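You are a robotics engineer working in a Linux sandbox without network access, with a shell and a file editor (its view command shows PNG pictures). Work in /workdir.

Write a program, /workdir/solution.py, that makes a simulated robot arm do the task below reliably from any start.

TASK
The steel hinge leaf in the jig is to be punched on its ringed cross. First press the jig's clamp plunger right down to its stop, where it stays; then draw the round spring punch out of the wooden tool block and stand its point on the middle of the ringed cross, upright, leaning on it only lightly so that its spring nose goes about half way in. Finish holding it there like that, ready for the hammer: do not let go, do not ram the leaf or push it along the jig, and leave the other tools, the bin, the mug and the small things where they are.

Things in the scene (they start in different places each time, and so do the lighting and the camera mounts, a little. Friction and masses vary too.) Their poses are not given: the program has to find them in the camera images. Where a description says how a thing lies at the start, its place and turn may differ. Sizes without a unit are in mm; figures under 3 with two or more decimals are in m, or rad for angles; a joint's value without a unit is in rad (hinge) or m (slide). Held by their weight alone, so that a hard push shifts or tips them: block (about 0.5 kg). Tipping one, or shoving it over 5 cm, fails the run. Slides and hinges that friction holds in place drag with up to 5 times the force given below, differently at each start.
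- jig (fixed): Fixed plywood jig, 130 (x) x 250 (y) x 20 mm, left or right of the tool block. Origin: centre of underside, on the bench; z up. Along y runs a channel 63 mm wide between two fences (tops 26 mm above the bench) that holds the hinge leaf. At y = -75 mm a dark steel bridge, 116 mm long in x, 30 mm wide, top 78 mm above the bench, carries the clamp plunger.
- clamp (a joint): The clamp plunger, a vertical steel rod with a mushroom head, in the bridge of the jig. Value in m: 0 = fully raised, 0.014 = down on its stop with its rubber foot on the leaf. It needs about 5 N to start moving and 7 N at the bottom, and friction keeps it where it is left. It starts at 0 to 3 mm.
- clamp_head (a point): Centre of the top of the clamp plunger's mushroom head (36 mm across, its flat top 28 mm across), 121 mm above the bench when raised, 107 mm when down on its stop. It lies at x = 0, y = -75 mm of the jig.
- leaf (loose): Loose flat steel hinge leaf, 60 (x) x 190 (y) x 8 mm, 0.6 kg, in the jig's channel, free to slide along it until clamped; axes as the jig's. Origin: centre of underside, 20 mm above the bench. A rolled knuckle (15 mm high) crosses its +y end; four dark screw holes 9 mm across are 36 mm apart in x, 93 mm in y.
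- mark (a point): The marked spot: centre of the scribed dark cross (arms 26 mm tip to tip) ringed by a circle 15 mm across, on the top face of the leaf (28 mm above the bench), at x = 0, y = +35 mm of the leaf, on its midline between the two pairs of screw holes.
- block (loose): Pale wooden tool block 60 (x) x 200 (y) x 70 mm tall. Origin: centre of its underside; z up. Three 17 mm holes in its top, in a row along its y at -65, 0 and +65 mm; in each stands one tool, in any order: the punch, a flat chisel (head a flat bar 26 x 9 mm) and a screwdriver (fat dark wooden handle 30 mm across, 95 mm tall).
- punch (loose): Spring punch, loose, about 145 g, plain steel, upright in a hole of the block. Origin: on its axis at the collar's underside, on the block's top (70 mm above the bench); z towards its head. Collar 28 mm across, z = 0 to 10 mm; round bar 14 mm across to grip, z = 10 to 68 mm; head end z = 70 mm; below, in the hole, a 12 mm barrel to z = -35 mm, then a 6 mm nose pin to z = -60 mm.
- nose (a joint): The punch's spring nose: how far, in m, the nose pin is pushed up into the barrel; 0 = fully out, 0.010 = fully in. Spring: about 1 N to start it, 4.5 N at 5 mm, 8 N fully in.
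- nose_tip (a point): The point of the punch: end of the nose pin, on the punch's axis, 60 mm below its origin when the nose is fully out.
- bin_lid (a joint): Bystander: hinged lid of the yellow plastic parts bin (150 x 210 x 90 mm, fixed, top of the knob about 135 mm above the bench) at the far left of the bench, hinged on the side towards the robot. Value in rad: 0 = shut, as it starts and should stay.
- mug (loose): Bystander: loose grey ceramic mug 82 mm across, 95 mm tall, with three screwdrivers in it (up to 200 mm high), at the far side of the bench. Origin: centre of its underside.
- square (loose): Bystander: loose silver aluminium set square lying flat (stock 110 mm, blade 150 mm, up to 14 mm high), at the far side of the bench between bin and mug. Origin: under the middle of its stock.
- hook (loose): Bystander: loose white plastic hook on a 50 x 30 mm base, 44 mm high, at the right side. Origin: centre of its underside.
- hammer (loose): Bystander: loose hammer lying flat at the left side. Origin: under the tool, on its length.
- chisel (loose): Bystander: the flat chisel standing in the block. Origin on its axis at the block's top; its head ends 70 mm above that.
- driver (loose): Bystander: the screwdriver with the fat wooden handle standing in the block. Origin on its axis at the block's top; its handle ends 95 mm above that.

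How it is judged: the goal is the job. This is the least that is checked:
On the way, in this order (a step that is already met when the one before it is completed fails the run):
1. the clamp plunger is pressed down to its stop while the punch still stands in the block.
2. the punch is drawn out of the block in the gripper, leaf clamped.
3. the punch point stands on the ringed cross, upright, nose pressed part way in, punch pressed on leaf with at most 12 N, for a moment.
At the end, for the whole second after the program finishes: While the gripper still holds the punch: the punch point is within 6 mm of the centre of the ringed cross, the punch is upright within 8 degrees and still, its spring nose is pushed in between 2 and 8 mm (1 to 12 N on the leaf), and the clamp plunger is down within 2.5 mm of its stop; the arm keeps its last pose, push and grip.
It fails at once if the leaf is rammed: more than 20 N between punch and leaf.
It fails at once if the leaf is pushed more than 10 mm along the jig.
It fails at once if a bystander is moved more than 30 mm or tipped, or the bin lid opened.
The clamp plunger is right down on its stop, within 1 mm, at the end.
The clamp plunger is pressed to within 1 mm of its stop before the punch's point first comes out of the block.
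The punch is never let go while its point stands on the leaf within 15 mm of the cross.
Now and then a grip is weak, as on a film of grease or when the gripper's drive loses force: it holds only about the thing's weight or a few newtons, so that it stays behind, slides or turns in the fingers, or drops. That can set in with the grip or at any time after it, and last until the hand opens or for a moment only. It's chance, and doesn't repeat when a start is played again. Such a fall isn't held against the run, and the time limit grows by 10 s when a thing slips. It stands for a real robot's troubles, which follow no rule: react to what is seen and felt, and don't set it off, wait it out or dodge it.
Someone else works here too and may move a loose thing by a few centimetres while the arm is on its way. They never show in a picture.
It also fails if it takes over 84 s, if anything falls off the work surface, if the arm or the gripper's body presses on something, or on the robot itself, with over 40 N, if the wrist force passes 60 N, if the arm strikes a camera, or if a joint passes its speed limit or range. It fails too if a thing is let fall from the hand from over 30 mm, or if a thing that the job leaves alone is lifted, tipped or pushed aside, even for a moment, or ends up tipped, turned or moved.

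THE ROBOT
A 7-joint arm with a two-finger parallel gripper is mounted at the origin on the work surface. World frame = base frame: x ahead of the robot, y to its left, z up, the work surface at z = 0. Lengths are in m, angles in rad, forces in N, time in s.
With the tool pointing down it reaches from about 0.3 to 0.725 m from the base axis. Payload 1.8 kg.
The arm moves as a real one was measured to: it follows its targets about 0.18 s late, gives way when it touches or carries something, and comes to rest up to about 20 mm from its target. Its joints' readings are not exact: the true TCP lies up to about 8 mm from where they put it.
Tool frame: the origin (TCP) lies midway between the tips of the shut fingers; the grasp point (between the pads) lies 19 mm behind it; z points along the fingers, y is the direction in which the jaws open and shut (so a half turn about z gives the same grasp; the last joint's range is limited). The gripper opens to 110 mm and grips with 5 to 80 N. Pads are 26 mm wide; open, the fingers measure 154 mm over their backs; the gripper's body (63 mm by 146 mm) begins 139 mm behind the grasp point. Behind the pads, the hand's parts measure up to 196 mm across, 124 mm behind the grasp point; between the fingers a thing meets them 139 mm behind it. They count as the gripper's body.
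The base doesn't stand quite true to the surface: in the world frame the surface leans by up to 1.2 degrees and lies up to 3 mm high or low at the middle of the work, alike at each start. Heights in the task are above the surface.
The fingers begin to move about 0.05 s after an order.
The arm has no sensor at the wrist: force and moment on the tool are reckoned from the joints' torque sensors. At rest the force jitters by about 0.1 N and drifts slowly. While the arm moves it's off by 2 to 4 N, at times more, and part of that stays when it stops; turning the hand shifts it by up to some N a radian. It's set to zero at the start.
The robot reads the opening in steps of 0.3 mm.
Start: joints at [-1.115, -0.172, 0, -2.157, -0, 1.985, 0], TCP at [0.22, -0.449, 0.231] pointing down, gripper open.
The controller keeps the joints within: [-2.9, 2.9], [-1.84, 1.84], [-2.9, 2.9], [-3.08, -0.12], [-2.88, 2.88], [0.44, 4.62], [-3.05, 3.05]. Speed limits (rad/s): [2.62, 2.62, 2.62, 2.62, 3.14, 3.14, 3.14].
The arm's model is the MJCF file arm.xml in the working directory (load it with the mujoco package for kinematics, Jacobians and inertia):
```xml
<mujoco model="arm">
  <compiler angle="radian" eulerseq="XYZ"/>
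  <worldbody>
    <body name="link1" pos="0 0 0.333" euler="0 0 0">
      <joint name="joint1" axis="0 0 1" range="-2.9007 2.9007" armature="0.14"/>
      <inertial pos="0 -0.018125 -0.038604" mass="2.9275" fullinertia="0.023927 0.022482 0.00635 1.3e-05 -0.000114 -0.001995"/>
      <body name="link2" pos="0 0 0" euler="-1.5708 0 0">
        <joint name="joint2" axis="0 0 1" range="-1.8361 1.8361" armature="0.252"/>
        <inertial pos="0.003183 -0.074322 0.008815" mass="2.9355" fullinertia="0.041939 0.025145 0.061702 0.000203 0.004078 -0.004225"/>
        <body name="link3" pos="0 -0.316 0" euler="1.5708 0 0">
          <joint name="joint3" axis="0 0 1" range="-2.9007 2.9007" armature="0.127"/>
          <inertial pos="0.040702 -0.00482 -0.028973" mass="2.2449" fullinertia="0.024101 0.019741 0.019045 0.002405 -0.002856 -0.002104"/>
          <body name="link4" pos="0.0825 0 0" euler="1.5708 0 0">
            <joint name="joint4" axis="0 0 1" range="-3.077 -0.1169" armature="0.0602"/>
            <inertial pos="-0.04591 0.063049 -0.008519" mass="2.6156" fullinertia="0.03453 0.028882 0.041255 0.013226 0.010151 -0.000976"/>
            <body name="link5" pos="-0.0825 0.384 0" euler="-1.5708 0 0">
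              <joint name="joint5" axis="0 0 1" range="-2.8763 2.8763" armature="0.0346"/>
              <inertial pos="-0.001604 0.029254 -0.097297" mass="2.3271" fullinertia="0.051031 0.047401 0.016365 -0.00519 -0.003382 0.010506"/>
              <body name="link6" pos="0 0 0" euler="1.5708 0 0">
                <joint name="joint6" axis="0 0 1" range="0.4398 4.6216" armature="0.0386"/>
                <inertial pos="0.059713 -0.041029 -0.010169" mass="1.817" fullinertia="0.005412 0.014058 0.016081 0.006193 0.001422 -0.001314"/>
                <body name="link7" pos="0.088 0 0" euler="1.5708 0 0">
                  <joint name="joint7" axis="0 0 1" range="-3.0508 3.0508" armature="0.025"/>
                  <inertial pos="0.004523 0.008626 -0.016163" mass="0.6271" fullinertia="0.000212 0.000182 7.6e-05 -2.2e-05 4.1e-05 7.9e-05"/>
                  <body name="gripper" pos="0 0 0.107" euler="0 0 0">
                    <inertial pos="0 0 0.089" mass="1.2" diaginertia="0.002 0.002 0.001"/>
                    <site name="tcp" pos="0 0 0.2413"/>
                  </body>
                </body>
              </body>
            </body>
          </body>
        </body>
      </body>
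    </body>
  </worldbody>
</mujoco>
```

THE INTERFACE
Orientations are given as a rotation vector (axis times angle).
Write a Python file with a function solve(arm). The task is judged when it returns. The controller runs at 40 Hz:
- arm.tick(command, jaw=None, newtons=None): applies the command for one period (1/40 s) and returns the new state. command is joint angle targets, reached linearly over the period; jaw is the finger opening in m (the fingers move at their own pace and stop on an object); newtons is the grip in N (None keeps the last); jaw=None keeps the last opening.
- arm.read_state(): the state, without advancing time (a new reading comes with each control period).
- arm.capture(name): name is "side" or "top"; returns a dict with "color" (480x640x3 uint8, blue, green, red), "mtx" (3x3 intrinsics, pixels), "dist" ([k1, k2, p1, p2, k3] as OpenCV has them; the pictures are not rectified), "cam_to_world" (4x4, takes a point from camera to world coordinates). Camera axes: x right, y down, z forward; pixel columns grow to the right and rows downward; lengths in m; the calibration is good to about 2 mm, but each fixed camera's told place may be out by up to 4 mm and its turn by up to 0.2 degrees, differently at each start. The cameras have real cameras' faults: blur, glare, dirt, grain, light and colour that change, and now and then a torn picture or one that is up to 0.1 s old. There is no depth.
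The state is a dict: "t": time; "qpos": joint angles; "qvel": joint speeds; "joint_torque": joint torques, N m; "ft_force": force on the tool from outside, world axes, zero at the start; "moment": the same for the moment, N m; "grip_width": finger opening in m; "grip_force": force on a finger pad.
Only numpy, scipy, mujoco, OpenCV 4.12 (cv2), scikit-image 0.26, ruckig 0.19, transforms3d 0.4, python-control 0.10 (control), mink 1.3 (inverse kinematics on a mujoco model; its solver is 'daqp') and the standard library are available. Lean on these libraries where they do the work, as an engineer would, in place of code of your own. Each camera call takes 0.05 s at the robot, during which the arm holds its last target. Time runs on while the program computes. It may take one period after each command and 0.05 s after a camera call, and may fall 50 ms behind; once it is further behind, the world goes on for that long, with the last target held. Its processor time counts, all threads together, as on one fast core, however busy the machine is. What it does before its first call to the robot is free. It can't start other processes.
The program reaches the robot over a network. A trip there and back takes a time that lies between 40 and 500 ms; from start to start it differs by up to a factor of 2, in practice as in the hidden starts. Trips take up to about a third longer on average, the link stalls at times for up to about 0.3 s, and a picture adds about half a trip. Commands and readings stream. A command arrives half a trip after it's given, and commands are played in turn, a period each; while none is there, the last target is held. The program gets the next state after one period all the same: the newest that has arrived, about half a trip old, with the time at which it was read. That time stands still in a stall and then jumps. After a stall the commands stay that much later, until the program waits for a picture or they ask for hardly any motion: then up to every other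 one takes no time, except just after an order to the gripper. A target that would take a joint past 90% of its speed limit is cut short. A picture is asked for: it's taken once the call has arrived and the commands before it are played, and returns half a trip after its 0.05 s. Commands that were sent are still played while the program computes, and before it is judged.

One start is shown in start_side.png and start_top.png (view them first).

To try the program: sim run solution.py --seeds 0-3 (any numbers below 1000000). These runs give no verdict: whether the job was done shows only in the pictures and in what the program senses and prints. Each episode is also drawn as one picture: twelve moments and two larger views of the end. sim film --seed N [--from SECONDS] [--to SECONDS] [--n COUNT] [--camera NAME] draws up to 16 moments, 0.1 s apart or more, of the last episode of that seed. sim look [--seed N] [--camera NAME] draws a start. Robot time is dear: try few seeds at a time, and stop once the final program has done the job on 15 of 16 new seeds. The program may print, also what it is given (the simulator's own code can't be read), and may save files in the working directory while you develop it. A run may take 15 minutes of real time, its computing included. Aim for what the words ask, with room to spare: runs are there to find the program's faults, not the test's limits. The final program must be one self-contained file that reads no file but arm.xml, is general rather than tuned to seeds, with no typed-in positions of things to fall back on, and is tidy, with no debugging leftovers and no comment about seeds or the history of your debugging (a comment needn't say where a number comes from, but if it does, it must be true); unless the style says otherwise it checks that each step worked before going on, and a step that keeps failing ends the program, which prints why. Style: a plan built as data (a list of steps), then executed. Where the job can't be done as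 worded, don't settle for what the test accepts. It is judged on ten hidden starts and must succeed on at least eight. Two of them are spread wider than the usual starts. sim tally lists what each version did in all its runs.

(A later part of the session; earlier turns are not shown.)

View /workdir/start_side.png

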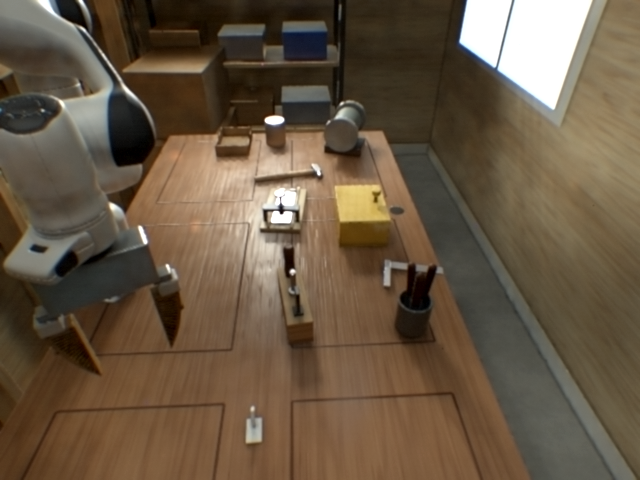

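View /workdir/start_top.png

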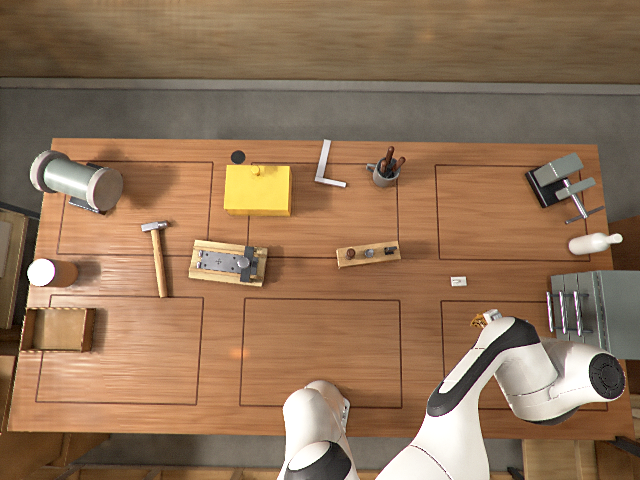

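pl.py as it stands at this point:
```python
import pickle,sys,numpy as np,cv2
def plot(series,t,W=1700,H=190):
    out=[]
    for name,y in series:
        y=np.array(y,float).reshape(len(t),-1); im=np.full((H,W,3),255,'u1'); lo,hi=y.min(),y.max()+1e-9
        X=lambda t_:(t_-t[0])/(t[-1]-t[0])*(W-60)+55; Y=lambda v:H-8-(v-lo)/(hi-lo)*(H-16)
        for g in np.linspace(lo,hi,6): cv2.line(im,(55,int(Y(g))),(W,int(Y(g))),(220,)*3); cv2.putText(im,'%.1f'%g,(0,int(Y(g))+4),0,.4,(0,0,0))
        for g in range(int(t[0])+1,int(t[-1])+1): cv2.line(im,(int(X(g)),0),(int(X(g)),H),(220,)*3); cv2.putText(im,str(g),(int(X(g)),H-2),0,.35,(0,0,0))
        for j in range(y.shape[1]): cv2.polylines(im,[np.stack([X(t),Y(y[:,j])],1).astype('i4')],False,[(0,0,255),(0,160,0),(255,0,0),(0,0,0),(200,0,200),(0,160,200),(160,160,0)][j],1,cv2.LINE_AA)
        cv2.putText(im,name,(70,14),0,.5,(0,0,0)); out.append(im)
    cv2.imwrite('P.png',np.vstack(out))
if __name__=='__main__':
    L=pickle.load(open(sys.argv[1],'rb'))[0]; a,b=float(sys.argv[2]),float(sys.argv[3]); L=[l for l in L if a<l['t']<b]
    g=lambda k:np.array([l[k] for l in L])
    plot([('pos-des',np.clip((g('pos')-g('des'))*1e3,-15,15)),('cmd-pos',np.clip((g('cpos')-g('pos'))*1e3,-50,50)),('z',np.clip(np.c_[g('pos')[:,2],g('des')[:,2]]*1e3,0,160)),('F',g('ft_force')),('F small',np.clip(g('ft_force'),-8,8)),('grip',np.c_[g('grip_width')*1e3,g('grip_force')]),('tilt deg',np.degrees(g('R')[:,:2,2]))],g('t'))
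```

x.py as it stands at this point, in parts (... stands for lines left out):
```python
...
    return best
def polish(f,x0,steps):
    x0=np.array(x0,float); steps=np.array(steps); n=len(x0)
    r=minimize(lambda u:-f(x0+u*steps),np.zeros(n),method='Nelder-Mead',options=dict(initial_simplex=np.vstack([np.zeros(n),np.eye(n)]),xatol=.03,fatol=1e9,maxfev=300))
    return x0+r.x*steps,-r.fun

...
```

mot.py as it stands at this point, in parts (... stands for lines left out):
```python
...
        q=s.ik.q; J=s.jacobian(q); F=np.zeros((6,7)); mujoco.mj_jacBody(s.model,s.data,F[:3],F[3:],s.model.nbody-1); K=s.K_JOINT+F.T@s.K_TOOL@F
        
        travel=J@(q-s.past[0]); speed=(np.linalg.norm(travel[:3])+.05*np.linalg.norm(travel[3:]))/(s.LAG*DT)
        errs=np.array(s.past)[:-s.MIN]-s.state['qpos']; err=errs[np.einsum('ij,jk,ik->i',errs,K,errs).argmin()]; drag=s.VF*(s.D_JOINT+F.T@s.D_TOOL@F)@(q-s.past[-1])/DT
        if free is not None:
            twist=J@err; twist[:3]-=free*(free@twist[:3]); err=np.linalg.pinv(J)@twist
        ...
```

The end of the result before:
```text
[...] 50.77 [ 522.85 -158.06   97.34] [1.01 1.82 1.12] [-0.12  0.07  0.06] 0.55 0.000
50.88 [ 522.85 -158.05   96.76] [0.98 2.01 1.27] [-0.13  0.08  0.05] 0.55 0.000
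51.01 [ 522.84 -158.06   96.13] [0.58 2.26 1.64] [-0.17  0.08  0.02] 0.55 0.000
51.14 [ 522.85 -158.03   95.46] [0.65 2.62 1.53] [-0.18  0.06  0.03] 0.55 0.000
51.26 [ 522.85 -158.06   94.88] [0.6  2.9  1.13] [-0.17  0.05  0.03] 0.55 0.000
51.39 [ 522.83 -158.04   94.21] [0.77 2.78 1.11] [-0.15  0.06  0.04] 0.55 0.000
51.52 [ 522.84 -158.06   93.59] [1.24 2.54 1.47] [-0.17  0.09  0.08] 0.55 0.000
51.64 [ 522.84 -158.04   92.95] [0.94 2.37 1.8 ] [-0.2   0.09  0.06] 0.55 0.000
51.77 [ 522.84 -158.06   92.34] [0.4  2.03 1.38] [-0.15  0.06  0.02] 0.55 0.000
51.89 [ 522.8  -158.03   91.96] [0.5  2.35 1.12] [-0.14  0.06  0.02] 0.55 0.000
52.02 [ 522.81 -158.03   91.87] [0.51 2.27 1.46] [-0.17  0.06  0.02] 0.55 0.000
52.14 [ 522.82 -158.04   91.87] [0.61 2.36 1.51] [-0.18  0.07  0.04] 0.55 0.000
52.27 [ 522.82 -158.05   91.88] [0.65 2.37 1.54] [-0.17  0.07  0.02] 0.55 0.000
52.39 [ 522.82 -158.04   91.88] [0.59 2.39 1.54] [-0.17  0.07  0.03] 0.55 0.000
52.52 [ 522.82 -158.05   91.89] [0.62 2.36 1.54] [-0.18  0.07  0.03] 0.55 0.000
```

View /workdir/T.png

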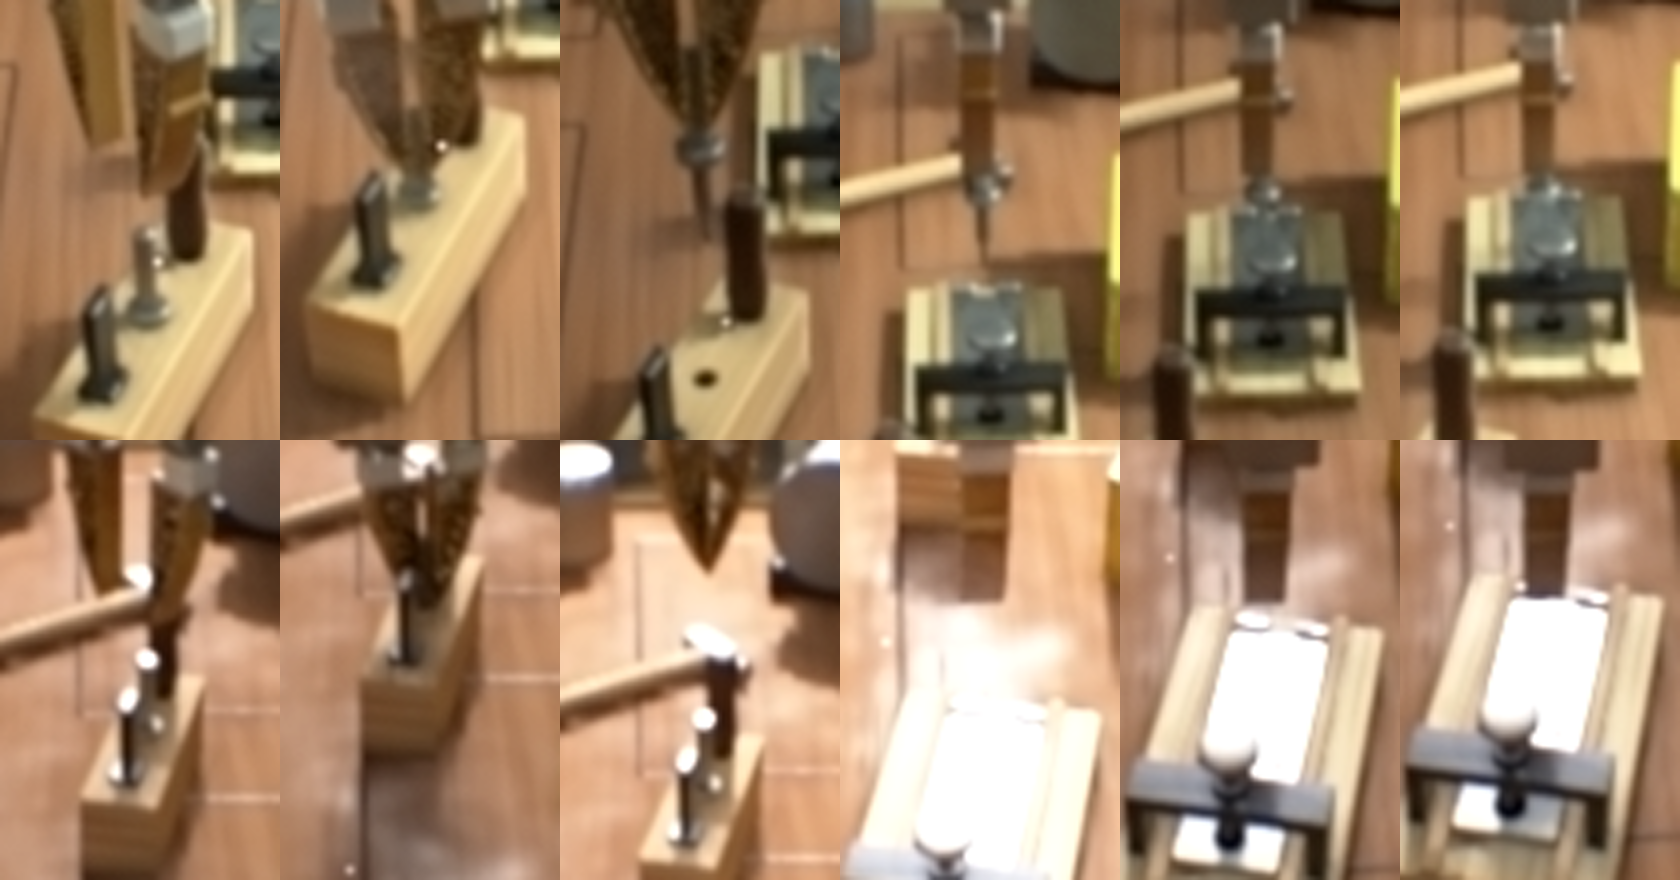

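```bash
cd /workdir; cat > solution.py <<'E'
"""Clamp the hinge leaf, draw the spring punch and stand it on the ringed cross.

The top camera finds the jig and the tool block. The cameras and the joint readings are each out by
more than the job allows, so the fine work is done by touch: the fingers feel where the clamp plunger
is (which ties the picture of the jig to the arm) and where the punch is (which tells where its point
lies in the hand). The job is the list PLAN at the end of the file.
"""
from collections import deque, namedtuple

import cv2
import mink
import mujoco
import numpy as np
from scipy.optimize import minimize
from scipy.spatial.transform import Rotation

cv2.setNumThreads(1)

DT = 1 / 40
UP = np.array([0.0, 0.0, 1.0])

# Sizes of the things, m. Heights are above the bench.
LEAF_TOP = 0.028
BRIDGE_TOP = 0.078
HEAD_RADIUS = 0.018
HEAD_RAISED, HEAD_DOWN = 0.120, 0.107
HEAD_RIM = 0.005                    # from the top of the plunger's head down to its widest part
LEAST_STROKE = 0.011
SCREW_HOLES = np.array([[x, y, LEAF_TOP] for x in (-0.018, 0.018) for y in (-0.0465, 0.0465)])
MARK = np.array([0, 0.0035, LEAF_TOP])  # from the middle of the four screw holes
BLOCK_TOP = 0.070
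SLOTS = np.array([[0, y, 0] for y in (-0.065, 0, 0.065)])
BAR = 0.014
COLLAR_TOP = 0.080
POINT_BELOW_COLLAR = 0.070          # from the collar's top face
NOSE_PRELOAD, NOSE_RATE, NOSE_DEPTH = 1.0, 700.0, 0.005

TRAVEL_HEIGHT = 0.26
GRIP_NEWTONS = 50.0
FINGER_GIVE = 6.6e-5                # m/N along the shut fingers


class Failed(Exception):
    """A step did not work; the plan may try again."""


# ---------------------------------------------------------------------------------------- geometry

def place(pose, points):
    """Points given in the planar frame pose = (x, y, yaw), in the world."""
    x, y, yaw = pose
    c, s = np.cos(yaw), np.sin(yaw)
    return np.asarray(points, float) @ np.array([[c, s, 0], [-s, c, 0], [0, 0, 1]]) + [x, y, 0]


def ring(radius, z, n=24):
    a = np.arange(n) * 2 * np.pi / n
    return np.stack([radius * np.cos(a), radius * np.sin(a), np.full(n, z)], -1)


def grid(xs, ys, z=0.0):
    return np.array([[x, y, z] for x in xs for y in ys])


def rectangle(half_x, half_y, z):
    """Points on a rectangle's sides and their outward normals, in runs of five."""
    points, normals = [], []
    for sign in (-1, 1):
        points += [grid([sign * half_x], np.linspace(-0.9, 0.9, 20) * half_y, z),
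                   grid(np.linspace(-0.9, 0.9, 10) * half_x, [sign * half_y], z)]
        normals += [[sign, 0, 0]] * 20 + [[0, sign, 0]] * 10
    return np.vstack(points).reshape(-1, 5, 3), np.reshape(normals, (-1, 5, 3))


def down(yaw):
    """Hand pointing down, with its x axis at this yaw."""
    c, s = np.cos(yaw), np.sin(yaw)
    return np.array([[c, s, 0], [s, -c, 0], [0, 0, -1.0]])


def azimuth(p):
    return np.arctan2(p[1], p[0])


def same_grasp(yaw, near):
    """The yaw closest to `near` that gives the same grasp."""
    return near + (yaw - near + np.pi / 2) % np.pi - np.pi / 2


def at(xy, z):
    return np.array([xy[0], xy[1], z])


# ------------------------------------------------------------------------------------------ vision

def blur(image, sigma):
    return cv2.GaussianBlur(image, (0, 0), sigma)


class View:
    """The median of a few pictures from one camera, with its calibration."""

    def __init__(self, shots):
        self.mtx, self.dist = np.array(shots[0]["mtx"]), np.array(shots[0]["dist"])
        self.pose = np.array(shots[0]["cam_to_world"])
        self.log = np.log(np.median([s["color"] for s in shots], 0).astype(np.float32) + 12)
        self.light = self.log.mean(2)
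        self.cold = self.log[..., 0] - self.log[..., 2]     # high on steel, low on wood

    def project(self, points):
        p = (np.asarray(points) - self.pose[:3, 3]) @ self.pose[:3, :3]
        x, y = p[..., 0] / p[..., 2], p[..., 1] / p[..., 2]
        k1, k2, p1, p2, k3 = self.dist
        r = x * x + y * y
        g = 1 + r * (k1 + r * (k2 + r * k3))
        bent = np.stack([x * g + 2 * p1 * x * y + p2 * (r + 2 * x * x),
                         y * g + 2 * p2 * x * y + p1 * (r + 2 * y * y)], -1)
        return bent * np.diag(self.mtx)[:2] + self.mtx[:2, 2]

    def sample(self, image, points):
        """The image's values where these world points appear."""
        uv = self.project(points).astype(np.float32)
        values = cv2.remap(image, uv.reshape(-1, uv.shape[-2], 2), None, cv2.INTER_CUBIC,
                           borderMode=cv2.BORDER_REPLICATE)
        return values.reshape(uv.shape[:-1] + image.shape[2:])

    def step_across(self, image, pose, outline, gap=0.0025):
        """Inside less outside, for each run of an outline."""
        points, normals = outline
        inner, outer = self.sample(image, place(pose, [points - gap * normals, points + gap * normals]))
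        return (inner - outer).mean(1)


class Chart:
    """The bench within the arm's reach as a grid, on which a pattern is tried at every pose."""
    CELL, BORDER = 0.003, 42
    X, Y = np.meshgrid(np.arange(0.15, 0.90, CELL), np.arange(-0.66, 0.66, CELL), indexing="ij")

    @classmethod
    def draw(cls, view, image, z):
        return view.sample(image, np.stack([cls.X, cls.Y, np.full_like(cls.X, z)], -1))

    @classmethod
    def under(cls, chart, yaw, pattern):
        """For each point of the pattern: the chart's value under it, wherever the pattern is put."""
        b, (rows, cols) = cls.BORDER, chart.shape
        cells = np.rint(place((0, 0, yaw), pattern)[:, :2] / cls.CELL).astype(int)
        return np.array([chart[b + i:rows - b + i, b + j:cols - b + j] for i, j in cells])

    @classmethod
    def best_poses(cls, score, count):
        yaws = np.radians(np.arange(-90, 90, 3))
        scores = np.array([score(yaw) for yaw in yaws])
        best = scores.max(0)
        for _ in range(count):
            i, j = np.unravel_index(best.argmax(), best.shape)
            best[max(i - 5, 0):i + 6, max(j - 5, 0):j + 6] = -np.inf
            cell = i + cls.BORDER, j + cls.BORDER
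            yield np.array([cls.X[cell], cls.Y[cell], yaws[scores[:, i, j].argmax()]])


def polish(score, start, steps):
    """The nearby maximum of score: (value, place)."""
    n, steps = len(start), np.array(steps)
    options = dict(initial_simplex=np.vstack([np.zeros(n), np.eye(n)]), xatol=0.03, fatol=np.inf, maxfev=300)
    fit = minimize(lambda u: -score(start + u * steps), np.zeros(n), method="Nelder-Mead", options=options)
    return -fit.fun, start + fit.x * steps


def first(item):
    return item[0]


def find_jig(view, head_top):
    """The pose of the leaf's pattern of screw holes, and the (x, y) of the plunger's head."""
    light = blur(view.light, 0.7)
    spots = cv2.erode(light, cv2.circle(np.zeros((7, 7), np.uint8), (3, 3), 3, 1)) - light
    spot_chart = np.sqrt(np.clip(cv2.dilate(Chart.draw(view, spots, LEAF_TOP), np.ones((2, 2))), 0, 0.4))
    steel_chart = np.clip(Chart.draw(view, blur(view.cold, 1.5) - blur(view.cold, 20), LEAF_TOP), -0.3, 0.3)
    face = grid((-0.018, 0.018), (-0.025, 0, 0.025))

    def holes_in_steel(yaw):
        return Chart.under(spot_chart, yaw, SCREW_HOLES).mean(0) + Chart.under(steel_chart, yaw, face).mean(0)

    def shade(pose, points):
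        return view.sample(light, place(pose, points)).mean()

    # The true leaf has a dark bridge with a bright head across one end.
    dark = blur(view.light, 2.2) - blur(view.light, 0.8)
    found = []
    for pose in Chart.best_poses(holes_in_steel, 4):
        _, pose = polish(lambda p: view.sample(dark, place(p, SCREW_HOLES)).mean(), pose, (0.002, 0.002, 0.03))
        holes = np.sort(view.sample(spots, place(pose, SCREW_HOLES)))[1]
        for leaf in (pose, pose + [0, 0, np.pi]):
            wood = shade(leaf, grid((-0.055, 0.055), (-0.03, 0, 0.03), 0.02))
            for y in np.arange(-0.145, -0.06, 0.003):
                bridge = shade(leaf, grid((-0.05, -0.04, 0.04, 0.05), (y - 0.009, y, y + 0.009), BRIDGE_TOP))
                head = shade(leaf, ring(0.009, head_top, 8) + [0, y, 0])
                found.append((min(wood, head) + 0.3 * head - 1.3 * bridge + 3 * min(holes, 0.25), leaf, y))
    score, leaf, y = max(found, key=first)
    if score < 0.8:
        raise Failed("the jig is not to be seen")

    rim = ring(HEAD_RADIUS, head_top - HEAD_RIM).reshape(-1, 2, 3)
    colour = blur(view.log, 0.6)

    def on_rim(xy):
        steps = view.step_across(colour, (*xy, 0), (rim, rim * [1, 1, 0] / HEAD_RADIUS), 0.002)
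        steps = np.linalg.norm(steps, axis=-1)
        return np.mean(steps / (steps + 0.4))

    starts = place(leaf, grid([0], (y - 0.004, y, y + 0.004)))[:, :2]
    _, head = max((polish(on_rim, start, (0.002, 0.002)) for start in starts), key=first)
    if abs(place((0, 0, -leaf[2]), at(head - leaf[:2], 0))[0]) > 0.006:
        raise Failed("the plunger's head does not line up with the leaf")
    return leaf, head


def find_block(view, leaf):
    """The block's pose: a pale rectangle with a row of three things on it that are not wood."""
    pale = blur(view.log[..., 1], 0.6)
    slope_x, slope_y = np.gradient(blur(Chart.draw(view, pale, BLOCK_TOP), 0.8))
    disc = cv2.getStructuringElement(cv2.MORPH_ELLIPSE, (15, 15))
    darker = cv2.morphologyEx(blur(view.log[..., 2], 1), cv2.MORPH_BLACKHAT, disc)
    colder = cv2.morphologyEx(blur(view.cold, 1), cv2.MORPH_TOPHAT, disc)
    tools = blur(np.minimum(darker, 0.6) + np.minimum(colder, 0.6), 1.5)
    tool_chart = np.minimum(Chart.draw(view, tools, BLOCK_TOP + 0.015), 0.5)
    on_jig = place((0, 0, -leaf[2]), np.stack([Chart.X - leaf[0], Chart.Y - leaf[1], 0 * Chart.X], -1))
    tool_chart[(abs(on_jig[..., 0]) < 0.075) & (abs(on_jig[..., 1] + 0.03) < 0.135)] = -1

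    def pale_with_tools(yaw):
        c, s = np.cos(yaw), np.sin(yaw)
        across, along = (g / (abs(g) + 0.05) for g in (c * slope_x + s * slope_y, c * slope_y - s * slope_x))
        edges = 0
        for sign in (-1, 1):
            edges -= sign * Chart.under(across, yaw, grid([sign * 0.03], np.linspace(-0.085, 0.085, 6))).sum(0)
            edges -= sign * Chart.under(along, yaw, grid((-0.018, 0, 0.018), [sign * 0.1])).sum(0)
        return edges / 18 + Chart.under(tool_chart, yaw, SLOTS).min(0)

    outline = rectangle(0.03, 0.1, BLOCK_TOP)

    def fit(pose):
        steps = view.step_across(pale, pose, outline)
        in_slots = view.sample(tools, place(pose, SLOTS + (BLOCK_TOP + 0.012) * UP))
        return np.mean(steps / (abs(steps) + 0.12)) + 0.5 * np.median(in_slots)

    score, block = max((polish(fit, pose, (0.002, 0.002, 0.02)) for pose in Chart.best_poses(pale_with_tools, 5)),
                       key=first)
    if score < 0.6:
        raise Failed("the tool block is not to be seen")
    return block


def find_punch(view, block):
    """The (x, y) of the slot with the punch: bright steel, where the other tools are dark."""
    colour = blur(view.log, 0.6)
    body = np.vstack([ring(0.010, COLLAR_TOP, 12), ring(0.004, 0.10, 4), ring(0.003, 0.12, 4)])
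    scores = []
    for slot in SLOTS:
        wood = np.median(view.sample(colour, place(block, ring(0.024, BLOCK_TOP) + slot)), 0)
        blue, green, red = view.sample(colour, place(block, body + slot)).mean(0) - wood
        scores.append(blue + green - 0.5 * red)
    return place(block, SLOTS[np.argmax(scores)])[:2]


def block_shift(before, now, block):
    """How many pixels the block has moved between two views from one camera."""
    corners = [grid((-0.032, 0.032), (-0.102, 0.102), z) for z in (0.01, BLOCK_TOP)] + [SLOTS + 0.115 * UP]
    hull = cv2.convexHull(np.rint(before.project(place(block, np.vstack(corners)))).astype(np.int32))
    x, y, w, h = cv2.boundingRect(hull)
    mask = cv2.fillConvexPoly(np.zeros((h, w), np.uint8), hull - [x, y], 1)
    reach = 30
    old, new = (np.pad(np.tanh((blur(v.light, 1) - blur(v.light, 3)) / 0.08), reach) for v in (before, now))
    match = cv2.matchTemplate(new[y:y + h + 2 * reach, x:x + w + 2 * reach],
                              old[y + reach:y + reach + h, x + reach:x + reach + w], cv2.TM_CCORR_NORMED, mask=mask)
    return np.linalg.norm(np.subtract(cv2.minMaxLoc(np.nan_to_num(match))[3], reach))


# ------------------------------------------------------------------------------------------- robot

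class Robot:
    """Steers the TCP to the target (p, R).

    The arm acts as a soft spring to its joint targets, with damping and dry friction. Each command is
    therefore shifted by the deflection that these, inertia and any wanted push will take up.
    """
    JOINT_STIFFNESS = np.diag([26, 20, 33, 16, 23, 16, 7.0])
    FLANGE_STIFFNESS = np.diag([440, 440, 440, 21, 21, 21.0])
    JOINT_DAMPING = np.diag([3, 4.5, 3.7, 3.7, 2.2, 1.5, 0.75])
    FLANGE_DAMPING = np.diag([49, 49, 49, 2.5, 2.5, 2.5])
    FRICTION = np.array([0.6, 0.8, 0.5, 0.58, 0.5, 0.53, 0.4])
    SAG_NEWTONS, SAG_TORQUE = 3.0, np.array([0, -0.5, 0, -0.27, 0, -0.17, 0])
    LEAST_LAG, MOST_LAG = 4, 11     # periods from a command to the reading of its effect
    CRASH_NEWTONS = 25.0

    def __init__(self, arm):
        self.arm = arm
        self.model = mujoco.MjModel.from_xml_path("arm.xml")
        self.data = mujoco.MjData(self.model)
        self.state = arm.read_state()
        self.command = self.state["qpos"].copy()
        self.ik = mink.Configuration(self.model, self.command)
        self.tcp_task = mink.FrameTask("tcp", "site", position_cost=1.0, orientation_cost=0.3)
        self.elbow_task = mink.PostureTask(self.model, cost=[0, 0, 0.1, 0, 0, 0, 0])
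        self.elbow_task.set_target(np.zeros(7))
        self.limits = [mink.ConfigurationLimit(self.model, min_distance_from_limits=0.06)]
        self.pos, self.rot = self.forward(self.command)
        self.p, self.R = self.pos.copy(), self.rot.copy()
        self.past = deque([self.command] * self.MOST_LAG, self.MOST_LAG)
        self.forces = deque([self.state["ft_force"]], 6)
        self.rub = np.zeros(7)      # share of each joint's friction that is being made up for
        self.trim = np.zeros(7)     # integral torque
        self.fresh = True
        self.jaw, self.newtons, self.push = self.width, 15.0, 0.0

    @property
    def pad(self):
        return self.state["grip_force"]

    @property
    def width(self):
        return self.state["grip_width"]

    @property
    def force(self):
        return np.mean(self.forces, 0)

    @property
    def yaw(self):
        """The target's yaw, counted on the turn that the last joint is on."""
        yaw, near = azimuth(self.R[:, 0]), azimuth(self.p) - self.past[-1][6]
        return near + (yaw - near + np.pi) % (2 * np.pi) - np.pi

    def forward(self, q):
        self.data.qpos[:] = q
        mujoco.mj_forward(self.model, self.data)
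        return self.data.site_xpos[0].copy(), self.data.site_xmat[0].reshape(3, 3).copy()

    def hold(self):
        """One period with the last command."""
        before = self.state["t"]
        self.state = self.arm.tick(self.command, self.jaw, self.newtons)
        self.fresh = self.state["t"] > before
        self.pos, self.rot = self.forward(self.state["qpos"])
        self.forces.append(self.state["ft_force"])

    def tick(self, yielding=False):
        """One period towards the target. When yielding, the height is left to the contact."""
        self.tcp_task.set_target(mink.SE3.from_rotation_and_translation(mink.SO3.from_matrix(self.R), self.p))
        for _ in range(2):
            rate = mink.solve_ik(self.ik, [self.tcp_task, self.elbow_task], DT, "daqp", 1e-6, limits=self.limits)
            self.ik.integrate_inplace(rate, DT)
        q = self.ik.q
        step = q - self.past[-1]

        self.forward(q)
        tcp, flange, inertia = np.zeros((6, 7)), np.zeros((6, 7)), np.zeros(7)
        mujoco.mj_jacSite(self.model, self.data, tcp[:3], tcp[3:], 0)
        mujoco.mj_jacBody(self.model, self.data, flange[:3], flange[3:], self.model.nbody - 1)
        mujoco.mj_mulM(self.model, self.data, inertia, (step - self.past[-1] + self.past[-2]) / DT ** 2)
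        stiffness = self.JOINT_STIFFNESS + flange.T @ self.FLANGE_STIFFNESS @ flange
        damping = self.JOINT_DAMPING + flange.T @ self.FLANGE_DAMPING @ flange

        # The error is taken to the nearest recent target, so that mere lateness is not corrected.
        errors = np.array(self.past)[:-self.LEAST_LAG] - self.state["qpos"]
        error = errors[np.einsum("ij,jk,ik->i", errors, stiffness, errors).argmin()]
        if yielding:
            error = error - np.linalg.pinv(tcp)[:, 2] * (tcp[2] @ error)
        error = np.clip(error, -0.02, 0.02)
        speed = np.linalg.norm(tcp[:3] @ (q - self.past[0])) / (self.MOST_LAG * DT)
        self.rub = np.clip(self.rub + step / 0.0005 + 1500 * DT * error * self.fresh, -1, 1)
        self.trim += self.fresh * DT * stiffness @ error / (1 + (speed / 0.05) ** 2)
        self.past.append(q)

        torque = (inertia + damping @ step / DT + self.FRICTION * self.rub + self.trim
                  + self.SAG_TORQUE + (self.SAG_NEWTONS - self.push) * tcp[2])
        self.command = q + 0.6 * error + np.linalg.solve(stiffness, torque)
        self.hold()

    def rest(self, seconds):
        for _ in range(round(seconds / DT)):
            self.hold()

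    def stop(self):
        """Takes the target back to where the hand is."""
        self.move(self.pos, guard=False)

    def move(self, p, R=None, speed=0.35, watch=None, guard=True):
        """A smooth straight move at this mean speed; any push fades out. watch() may raise Failed."""
        p0, R0, push, force = self.p.copy(), self.R, self.push, self.force
        turn = np.zeros(3) if R is None else Rotation.from_matrix(R @ R0.T).as_rotvec()
        length, angle = np.linalg.norm(p - p0), np.linalg.norm(turn)
        periods = int(max(length / speed, angle / 1.1, 2.4 * length ** 0.5, 0.8 * angle ** 0.5, push / 40, 0.3) / DT)
        for u in np.arange(1, periods + 1) / periods:
            u = u ** 3 * (10 - 15 * u + 6 * u * u)
            self.p, self.R = p0 + u * (p - p0), Rotation.from_rotvec(u * turn).as_matrix() @ R0
            self.push = (1 - u) * push
            self.tick()
            if watch:
                watch()
            if guard and np.linalg.norm(self.force - force) > self.CRASH_NEWTONS + push:
                raise Failed("the hand ran into something")

    def settle(self, within=0.0015, watch=None):
        """Waits, for a limited time, until the hand rests at its target."""
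        for i in range(round(1.5 / DT)):
            self.tick()
            if watch:
                watch()
            still = self.fresh and np.abs(self.state["qvel"]).max() < 0.015
            if i >= 6 and still and np.linalg.norm(self.pos - self.p) < within:
                return

    def lower_until(self, done, speed, floor):
        """Goes straight down until done() holds; False if the floor is reached first."""
        while not done():
            if self.p[2] < floor:
                return False
            self.p = self.p - speed * DT * UP * self.fresh
            self.tick()
        return True

    def set_jaw(self, opening):
        self.jaw = opening
        for _ in range(round(1.0 / DT)):
            self.hold()
            if abs(self.width - opening) < 0.0015:
                return

    def close_until_touch(self, speed, least):
        """Closes slowly with the arm at rest. Gives the opening at which a pad first feels something."""
        self.jaw = clear = self.width
        while self.pad < 0.004:
            clear = self.width
            if self.jaw <= least:
                raise Failed("the fingers found nothing between them")
            self.jaw -= speed * DT * self.fresh
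            self.hold()
        return (clear + self.width) / 2

    def look(self, camera, shots=3):
        return View([self.arm.capture(camera) for _ in range(shots)])


# ----------------------------------------------------------------------------------------- the job

class Job:
    """The steps of the job, and what they have found out."""

    def __init__(self, robot):
        self.robot = robot
        self.leaf = self.head_seen = None   # from the top camera
        self.block = self.slot = None       # likewise
        self.side_view = None               # taken along with them
        self.head = None                    # by touch, as the joints read it
        self.stop_height = None             # likewise: the plunger's top on its stop
        self.bar = None                     # likewise: the punch in the block
        self.point = None                   # the punch's point in the tool frame

    def felt(self, seen):
        """Where the joints will read a place that the top camera gives, going by the plunger."""
        return seen + at(self.head - self.head_seen, self.stop_height - HEAD_DOWN)

    def rise(self, z=TRAVEL_HEIGHT):
        if self.robot.p[2] < z - 0.04:
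            self.robot.move(at(self.robot.p, z))

    def nothing_touched(self):
        if self.robot.pad > 0.3:
            raise Failed("a finger met something on the way down")

    def still_held(self):
        if self.robot.width < 0.5 * BAR:
            raise Failed("the punch has slipped out of the fingers")

    def firmly_held(self):
        self.still_held()
        if self.robot.pad < 0.5 * GRIP_NEWTONS:
            raise Failed("the grip is weak")

    def look_at_jig(self):
        self.leaf, self.head_seen = find_jig(self.robot.look("top"), HEAD_RAISED)

    def feel_plunger(self):
        """Pinching the fixed head draws the soft arm onto its middle, along the jaws; twice, crosswise."""
        robot, opening = self.robot, 0.074
        self.rise(0.2)
        robot.jaw, robot.newtons = opening, 15.0
        yaw = same_grasp(self.leaf[2] - np.pi / 4, azimuth(self.head_seen) - np.pi / 4)
        robot.move(at(self.head_seen, 0.22), down(yaw))
        robot.move(at(self.head_seen, HEAD_RAISED - 0.02), speed=0.09, watch=self.nothing_touched)
        axes, reaches = [], []
        for turn in (0, np.pi / 2):
            if turn:
                robot.move(robot.p, down(yaw + turn))
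            robot.settle(0.003)
            robot.close_until_touch(0.06, 0.015)
            while robot.jaw > 1.2 * HEAD_RADIUS:
                robot.jaw -= 0.04 * DT
                robot.hold()
            robot.rest(0.25)
            width, middle, axis = robot.width, robot.pos - 0.015 * robot.rot[:, 2], robot.rot[:2, 1]
            robot.set_jaw(opening)
            if not 0.029 < width < 2 * HEAD_RADIUS + 0.001:
                raise Failed(f"the fingers shut to {width * 1e3:.0f} mm, which is not the plunger's head")
            axes.append(axis)
            reaches.append(axis @ middle[:2])
        self.head = np.linalg.solve(axes, reaches)

    def press_plunger(self):
        """Pushes ever harder until, after a full stroke, more force no longer moves the plunger."""
        robot = self.robot
        robot.move(at(self.head, HEAD_RAISED + 0.017), speed=0.08)
        robot.settle(0.003)
        robot.set_jaw(0.0)
        if not robot.lower_until(lambda: robot.pad > 0.05, 0.015, HEAD_DOWN - 0.015):
            raise Failed("the fingertips did not meet the plunger")
        top, idle = robot.pos[2], robot.forces[0][2]
        level, level_load, load, seated = top, 0.0, 0.0, False
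        while not seated and load < 46 and robot.push < 70:
            robot.p = at(robot.p, max(robot.p[2] - 0.015 * DT, top - 0.014))
            robot.push += 11 * DT * robot.fresh
            robot.tick(yielding=True)
            load = robot.state["ft_force"][2] - idle
            height = robot.pos[2] + FINGER_GIVE * load
            if height < level - 0.0004:
                level, level_load = height, load
            full_stroke = top - height > LEAST_STROKE - 0.001 or abs(height - HEAD_DOWN) < 0.008 and load > 42
            seated = full_stroke and load > level_load + 8
        robot.move(at(self.head, top + 0.01))
        if not seated:
            raise Failed(f"the plunger went down {(top - height) * 1e3:.1f} mm under {load:.0f} N")
        self.stop_height = height

    def survey(self):
        """Swings the arm out of the top camera's way and finds everything anew: things may have been moved."""
        robot = self.robot
        self.rise(0.2)
        side = np.sign(azimuth(robot.p))
        bearing = side * min(max(side * azimuth(robot.p), side * azimuth(self.leaf)) + 0.6, 1.3)
        robot.move(at(0.44 * np.array([np.cos(bearing), np.sin(bearing)]), TRAVEL_HEIGHT), down(bearing))
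        robot.settle(0.01)
        view = robot.look("top")
        self.side_view = robot.look("side")
        self.leaf, self.head_seen = find_jig(view, HEAD_DOWN)
        self.block = find_block(view, self.leaf)
        self.slot = find_punch(view, self.block)

    def feel_punch(self):
        """Touches the bar with one pad from two sides, diagonal to the row to keep clear of its neighbours."""
        robot, opening, aside = self.robot, 0.064, 0.011
        guess = self.felt(at(self.slot, COLLAR_TOP + 0.017))
        across = same_grasp(self.block[2] + np.pi / 2, azimuth(guess) + 0.3)
        yaws = across + np.sign(robot.yaw - across) * np.array([np.pi / 4, -np.pi / 4])
        # The hand stands off towards the base, so it is known which pad will touch.
        outwards = [down(yaw)[:, 1] * np.sign(down(yaw)[:, 1] @ down(across)[:, 1])
                    * np.sign(down(across)[:2, 1] @ guess[:2]) for yaw in yaws]
        robot.jaw, robot.newtons = opening, 15.0
        robot.move(at(guess - aside * outwards[0], 0.24), down(yaws[0]))
        robot.move(at(robot.p, 0.185))
        robot.settle(0.003)
        if block_shift(self.side_view, robot.look("side"), self.block) > 1.5:
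            raise Failed("the block has been moved")

        reaches = []
        for yaw, out in zip(yaws, outwards):
            robot.move(guess - aside * out, down(yaw), speed=0.08, watch=self.nothing_touched)
            robot.settle(0.002)
            width = robot.close_until_touch(0.03, 0.5 * BAR)
            if not reaches:         # that touch has nudged the punch in its hole: take a lighter one
                robot.jaw = width + 0.001
                robot.rest(0.35)
                width = robot.close_until_touch(0.007, 0.5 * BAR)
            reaches.append(out @ (robot.pos - 0.02 * robot.rot[:, 2]) + (width - BAR) / 2)
            robot.set_jaw(opening)
        self.bar = np.linalg.solve(np.array(outwards)[:, :2], reaches)
        if np.linalg.norm(self.bar - guess[:2]) > 0.016:
            raise Failed("the punch is not where it was seen")

    def grip_punch(self):
        """Sets the fingertips down on the collar, so that the punch cannot be pushed up in the grip."""
        robot = self.robot
        collar = self.felt(COLLAR_TOP * UP)[2]
        robot.jaw = 0.045
        robot.move(at(self.bar, collar + 0.012), watch=self.nothing_touched)
        robot.settle(0.001)
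        robot.set_jaw(BAR + 0.007)
        if not robot.lower_until(lambda: robot.pad > 0.5, 0.012, collar - 0.014):
            raise Failed("the fingertips did not meet the collar")
        collar = robot.pos[2]
        robot.move(at(self.bar, collar + 0.0005))
        robot.settle(0.001)
        robot.jaw, robot.newtons = 0.0, GRIP_NEWTONS
        robot.rest(0.45)
        self.point = robot.rot.T @ (at(self.bar, collar - POINT_BELOW_COLLAR) - robot.pos) * [1, 0, 1]
        self.firmly_held()
        if robot.width > BAR + 0.001:
            raise Failed("what the fingers hold is too thick for the punch")

    def draw_punch(self):
        robot = self.robot
        robot.move(robot.p + 0.075 * UP, speed=0.06, watch=self.still_held)
        robot.move(at(robot.p, TRAVEL_HEIGHT), watch=self.still_held)

    def let_go(self):
        self.robot.stop()
        self.robot.set_jaw(0.045)

    def over_mark(self, height):
        """The TCP's place when the punch's point is this high over the cross."""
        return self.felt(place(self.leaf, MARK)) + height * UP - self.robot.R @ self.point

    def carry_punch(self):
        robot = self.robot
        mark = self.felt(place(self.leaf, MARK))
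        R = down(same_grasp(azimuth(mark - self.side_view.pose[:3, 3]) + np.pi / 2, azimuth(mark)))
        robot.move(at(mark - R @ self.point, TRAVEL_HEIGHT), R, watch=self.still_held)
        robot.move(self.over_mark(0.07), watch=self.still_held)
        robot.settle(0.002, self.still_held)

    def touch_leaf(self, speed, newtons, lowest):
        """Lowers the punch until the leaf pushes back. Gives the TCP's height at which the point met the
        leaf, and the force that was read before."""
        robot, loads = self.robot, []

        def pushed_back():
            self.still_held()
            loads.append(robot.force[2])
            return len(loads) > 20 and loads[-1] - np.median(loads[12:]) > newtons

        if not robot.lower_until(pushed_back, speed, lowest):
            return None, None
        idle = np.median(loads[12:])
        return robot.pos[2] + (robot.state["ft_force"][2] - idle - NOSE_PRELOAD) / NOSE_RATE, idle

    def stand_punch(self):
        robot = self.robot
        goal = self.over_mark(0)
        early, _ = self.touch_leaf(0.03, 4.0, goal[2] + 0.018)   # the punch may have slid down in the grip
        expected = goal[2] if early is None else early
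        robot.move(at(goal, expected + 0.011))
        robot.settle(0.001, self.still_held)
        contact, idle = self.touch_leaf(0.006, 2.5, goal[2] - 0.011)
        if contact is None:
            raise Failed("the punch's point did not meet the leaf")
        print("contact", contact - goal[2], early, robot.pos - goal)
        if contact < goal[2] + 0.003:
            contact = (contact + goal[2]) / 2
        start, height = robot.p[2], contact - NOSE_DEPTH
        for u in np.linspace(0, 1, 16):
            robot.p, robot.push = at(goal, start + u * (height - start)), u * (NOSE_PRELOAD + NOSE_RATE * NOSE_DEPTH)
            robot.tick()
        robot.settle(0.0006)
        robot.rest(0.5)
        self.still_held()
        load, depth = robot.force[2] - idle, contact - robot.pos[2]
        miss = np.linalg.norm((robot.pos + robot.rot @ self.point - self.felt(place(self.leaf, MARK)))[:2])
        report = f"nose {depth * 1e3:.1f} mm in, {load:.1f} N on the leaf, point {miss * 1e3:.1f} mm from its aim"
        if abs(depth - NOSE_DEPTH) > 0.0015 or not 2.0 < load < 7.0 or miss > 0.002:
            raise Failed(report)
        print(report)

    def recover(self):
        """After a failed step: comes to rest, and frees the fingers unless they carry the punch."""
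        robot = self.robot
        robot.stop()
        if robot.width < 0.5 * BAR or robot.p[2] < 0.13 and np.linalg.norm(robot.p[:2] - self.slot) < 0.04:
            robot.set_jaw(0.045)


Step = namedtuple("Step", "name action retry_from")

PLAN = [
    Step("look at the jig", Job.look_at_jig, "look at the jig"),
    Step("feel the plunger", Job.feel_plunger, "feel the plunger"),
    Step("press the plunger", Job.press_plunger, "press the plunger"),
    Step("survey", Job.survey, "survey"),
    Step("feel the punch", Job.feel_punch, "survey"),
    Step("grip the punch", Job.grip_punch, "grip the punch"),
    Step("draw the punch", Job.draw_punch, "survey"),
    Step("carry the punch", Job.carry_punch, "survey"),
    Step("stand the punch", Job.stand_punch, "carry the punch"),
]
MOST_TRIES = 3


def solve(arm):
    job = Job(Robot(arm))
    names = [step.name for step in PLAN]
    failures = dict.fromkeys(names, 0)
    index = 0
    while index < len(PLAN):
        step = PLAN[index]
        try:
            step.action(job)
            index += 1
        except Failed as why:
            print(f"{job.robot.state['t']:.1f} s, {step.name}: {why}")
            failures[step.name] += 1
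            job.recover()
            if failures[step.name] == MOST_TRIES:
                print(f"Giving up: '{step.name}' failed {MOST_TRIES} times.")
                return
            index = names.index(step.retry_from)
    print("The punch stands on the cross.")
E
cat > dev.py <<'E'

# ---- development recorder
import pickle,os
np.set_printoptions(precision=4,suppress=True,linewidth=200)
LOG=[];PICS=[];TAG=[''];INFO=[]
_hold=Robot.hold
def hold(s):
    _hold(s); LOG.append(dict(s.state,des=s.p.copy(),pos=s.pos,R=s.rot,cmd=s.command,cpos=s.p,tag=TAG[0]))
Robot.hold=hold
def look(s,cam,shots=3):
    c=[s.arm.capture(cam) for _ in range(shots)]; PICS.append((TAG[0],cam,s.state['t'],s.pos,s.rot,c)); return View(c)
Robot.look=look
def wrap(st):
    def f(job):
        TAG[0]=st.name
        try: return st.action(job)
        finally: INFO.append((st.name,job.robot.state['t'],{k:v for k,v in vars(job).items() if k!='robot' and not isinstance(v,View)}))
    return st._replace(action=f)
PLAN[:]=[wrap(s) for s in PLAN]
_solve=solve
def solve(arm):
    try:
        _solve(arm)
        PICS.append(('end','side',0,LOG[-1]['pos'],LOG[-1]['R'],[arm.capture('side') for _ in range(3)]))
    finally:
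        k=len([f for f in os.listdir('d') if f.startswith('r')]); pickle.dump((LOG,PICS,INFO),open(f'd/r{k}.pkl','wb'))
        print('r%d'%k,' '.join('%s:%.1f'%(n.split()[0],t) for n,t,_ in INFO)); j=INFO[-1][2]
        if j['point'] is not None: print('off',(j['head']-j['head_seen'])*1e3,'stop %.1f'%(j['stop_height']*1e3),'baroff',(j['bar']-j['slot'])*1e3,'point',j['point']*1e3)
E
cat > go.sh <<'E'
cat solution.py dev.py > x.py; sim run x.py --seeds $1 | grep -v "drawn, picture"
E
time sh go.sh 1-2; python pl.py d/r0.pkl 0 90
```

View /workdir/P.png

```text
seed 1: ran (47.13 s, 0.41 s of it while the program computed)
  peaks (forces smoothed over 0.04 s; joint_speed as a share of its limit): {'wrist_N': 22.41, 'joint_speed': 0.77}
  printed:
    contact -0.002190053282482063 None [ 0.0005  0.0001 -0.0049]
    nose 5.1 mm in, 2.5 N on the leaf, point 0.4 mm from its aim
    The punch stands on the cross.
    r1 look:0.0 feel:8.8 press:14.5 survey:16.9 feel:28.3 grip:32.9 draw:34.9 carry:38.4 stand:45.5
    off [ 8.4726 -4.5145] stop 107.4 baroff [ 7.0554 -6.3131] point [-0.5973 -0.     70.2033]
seed 2: ran (48.05 s, 0.42 s of it while the program computed)
  peaks (forces smoothed over 0.04 s; joint_speed as a share of its limit): {'wrist_N': 19.71, 'joint_speed': 0.72}
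  printed:
    contact -0.0009036697441929253 None [ 0.0007 -0.0001 -0.0036]
    nose 5.2 mm in, 3.3 N on the leaf, point 0.4 mm from its aim
    The punch stands on the cross.
    r0 look:0.0 feel:8.2 press:13.1 survey:16.0 feel:28.9 grip:33.0 draw:35.0 carry:39.1 stand:46.4
    off [ 3.1708 -3.9217] stop 109.8 baroff [5.4223 3.8755] point [-0.0947 -0.     70.4816]
2 run

real	1m35.051s
user	0m0.045s
sys	0m0.017s
```

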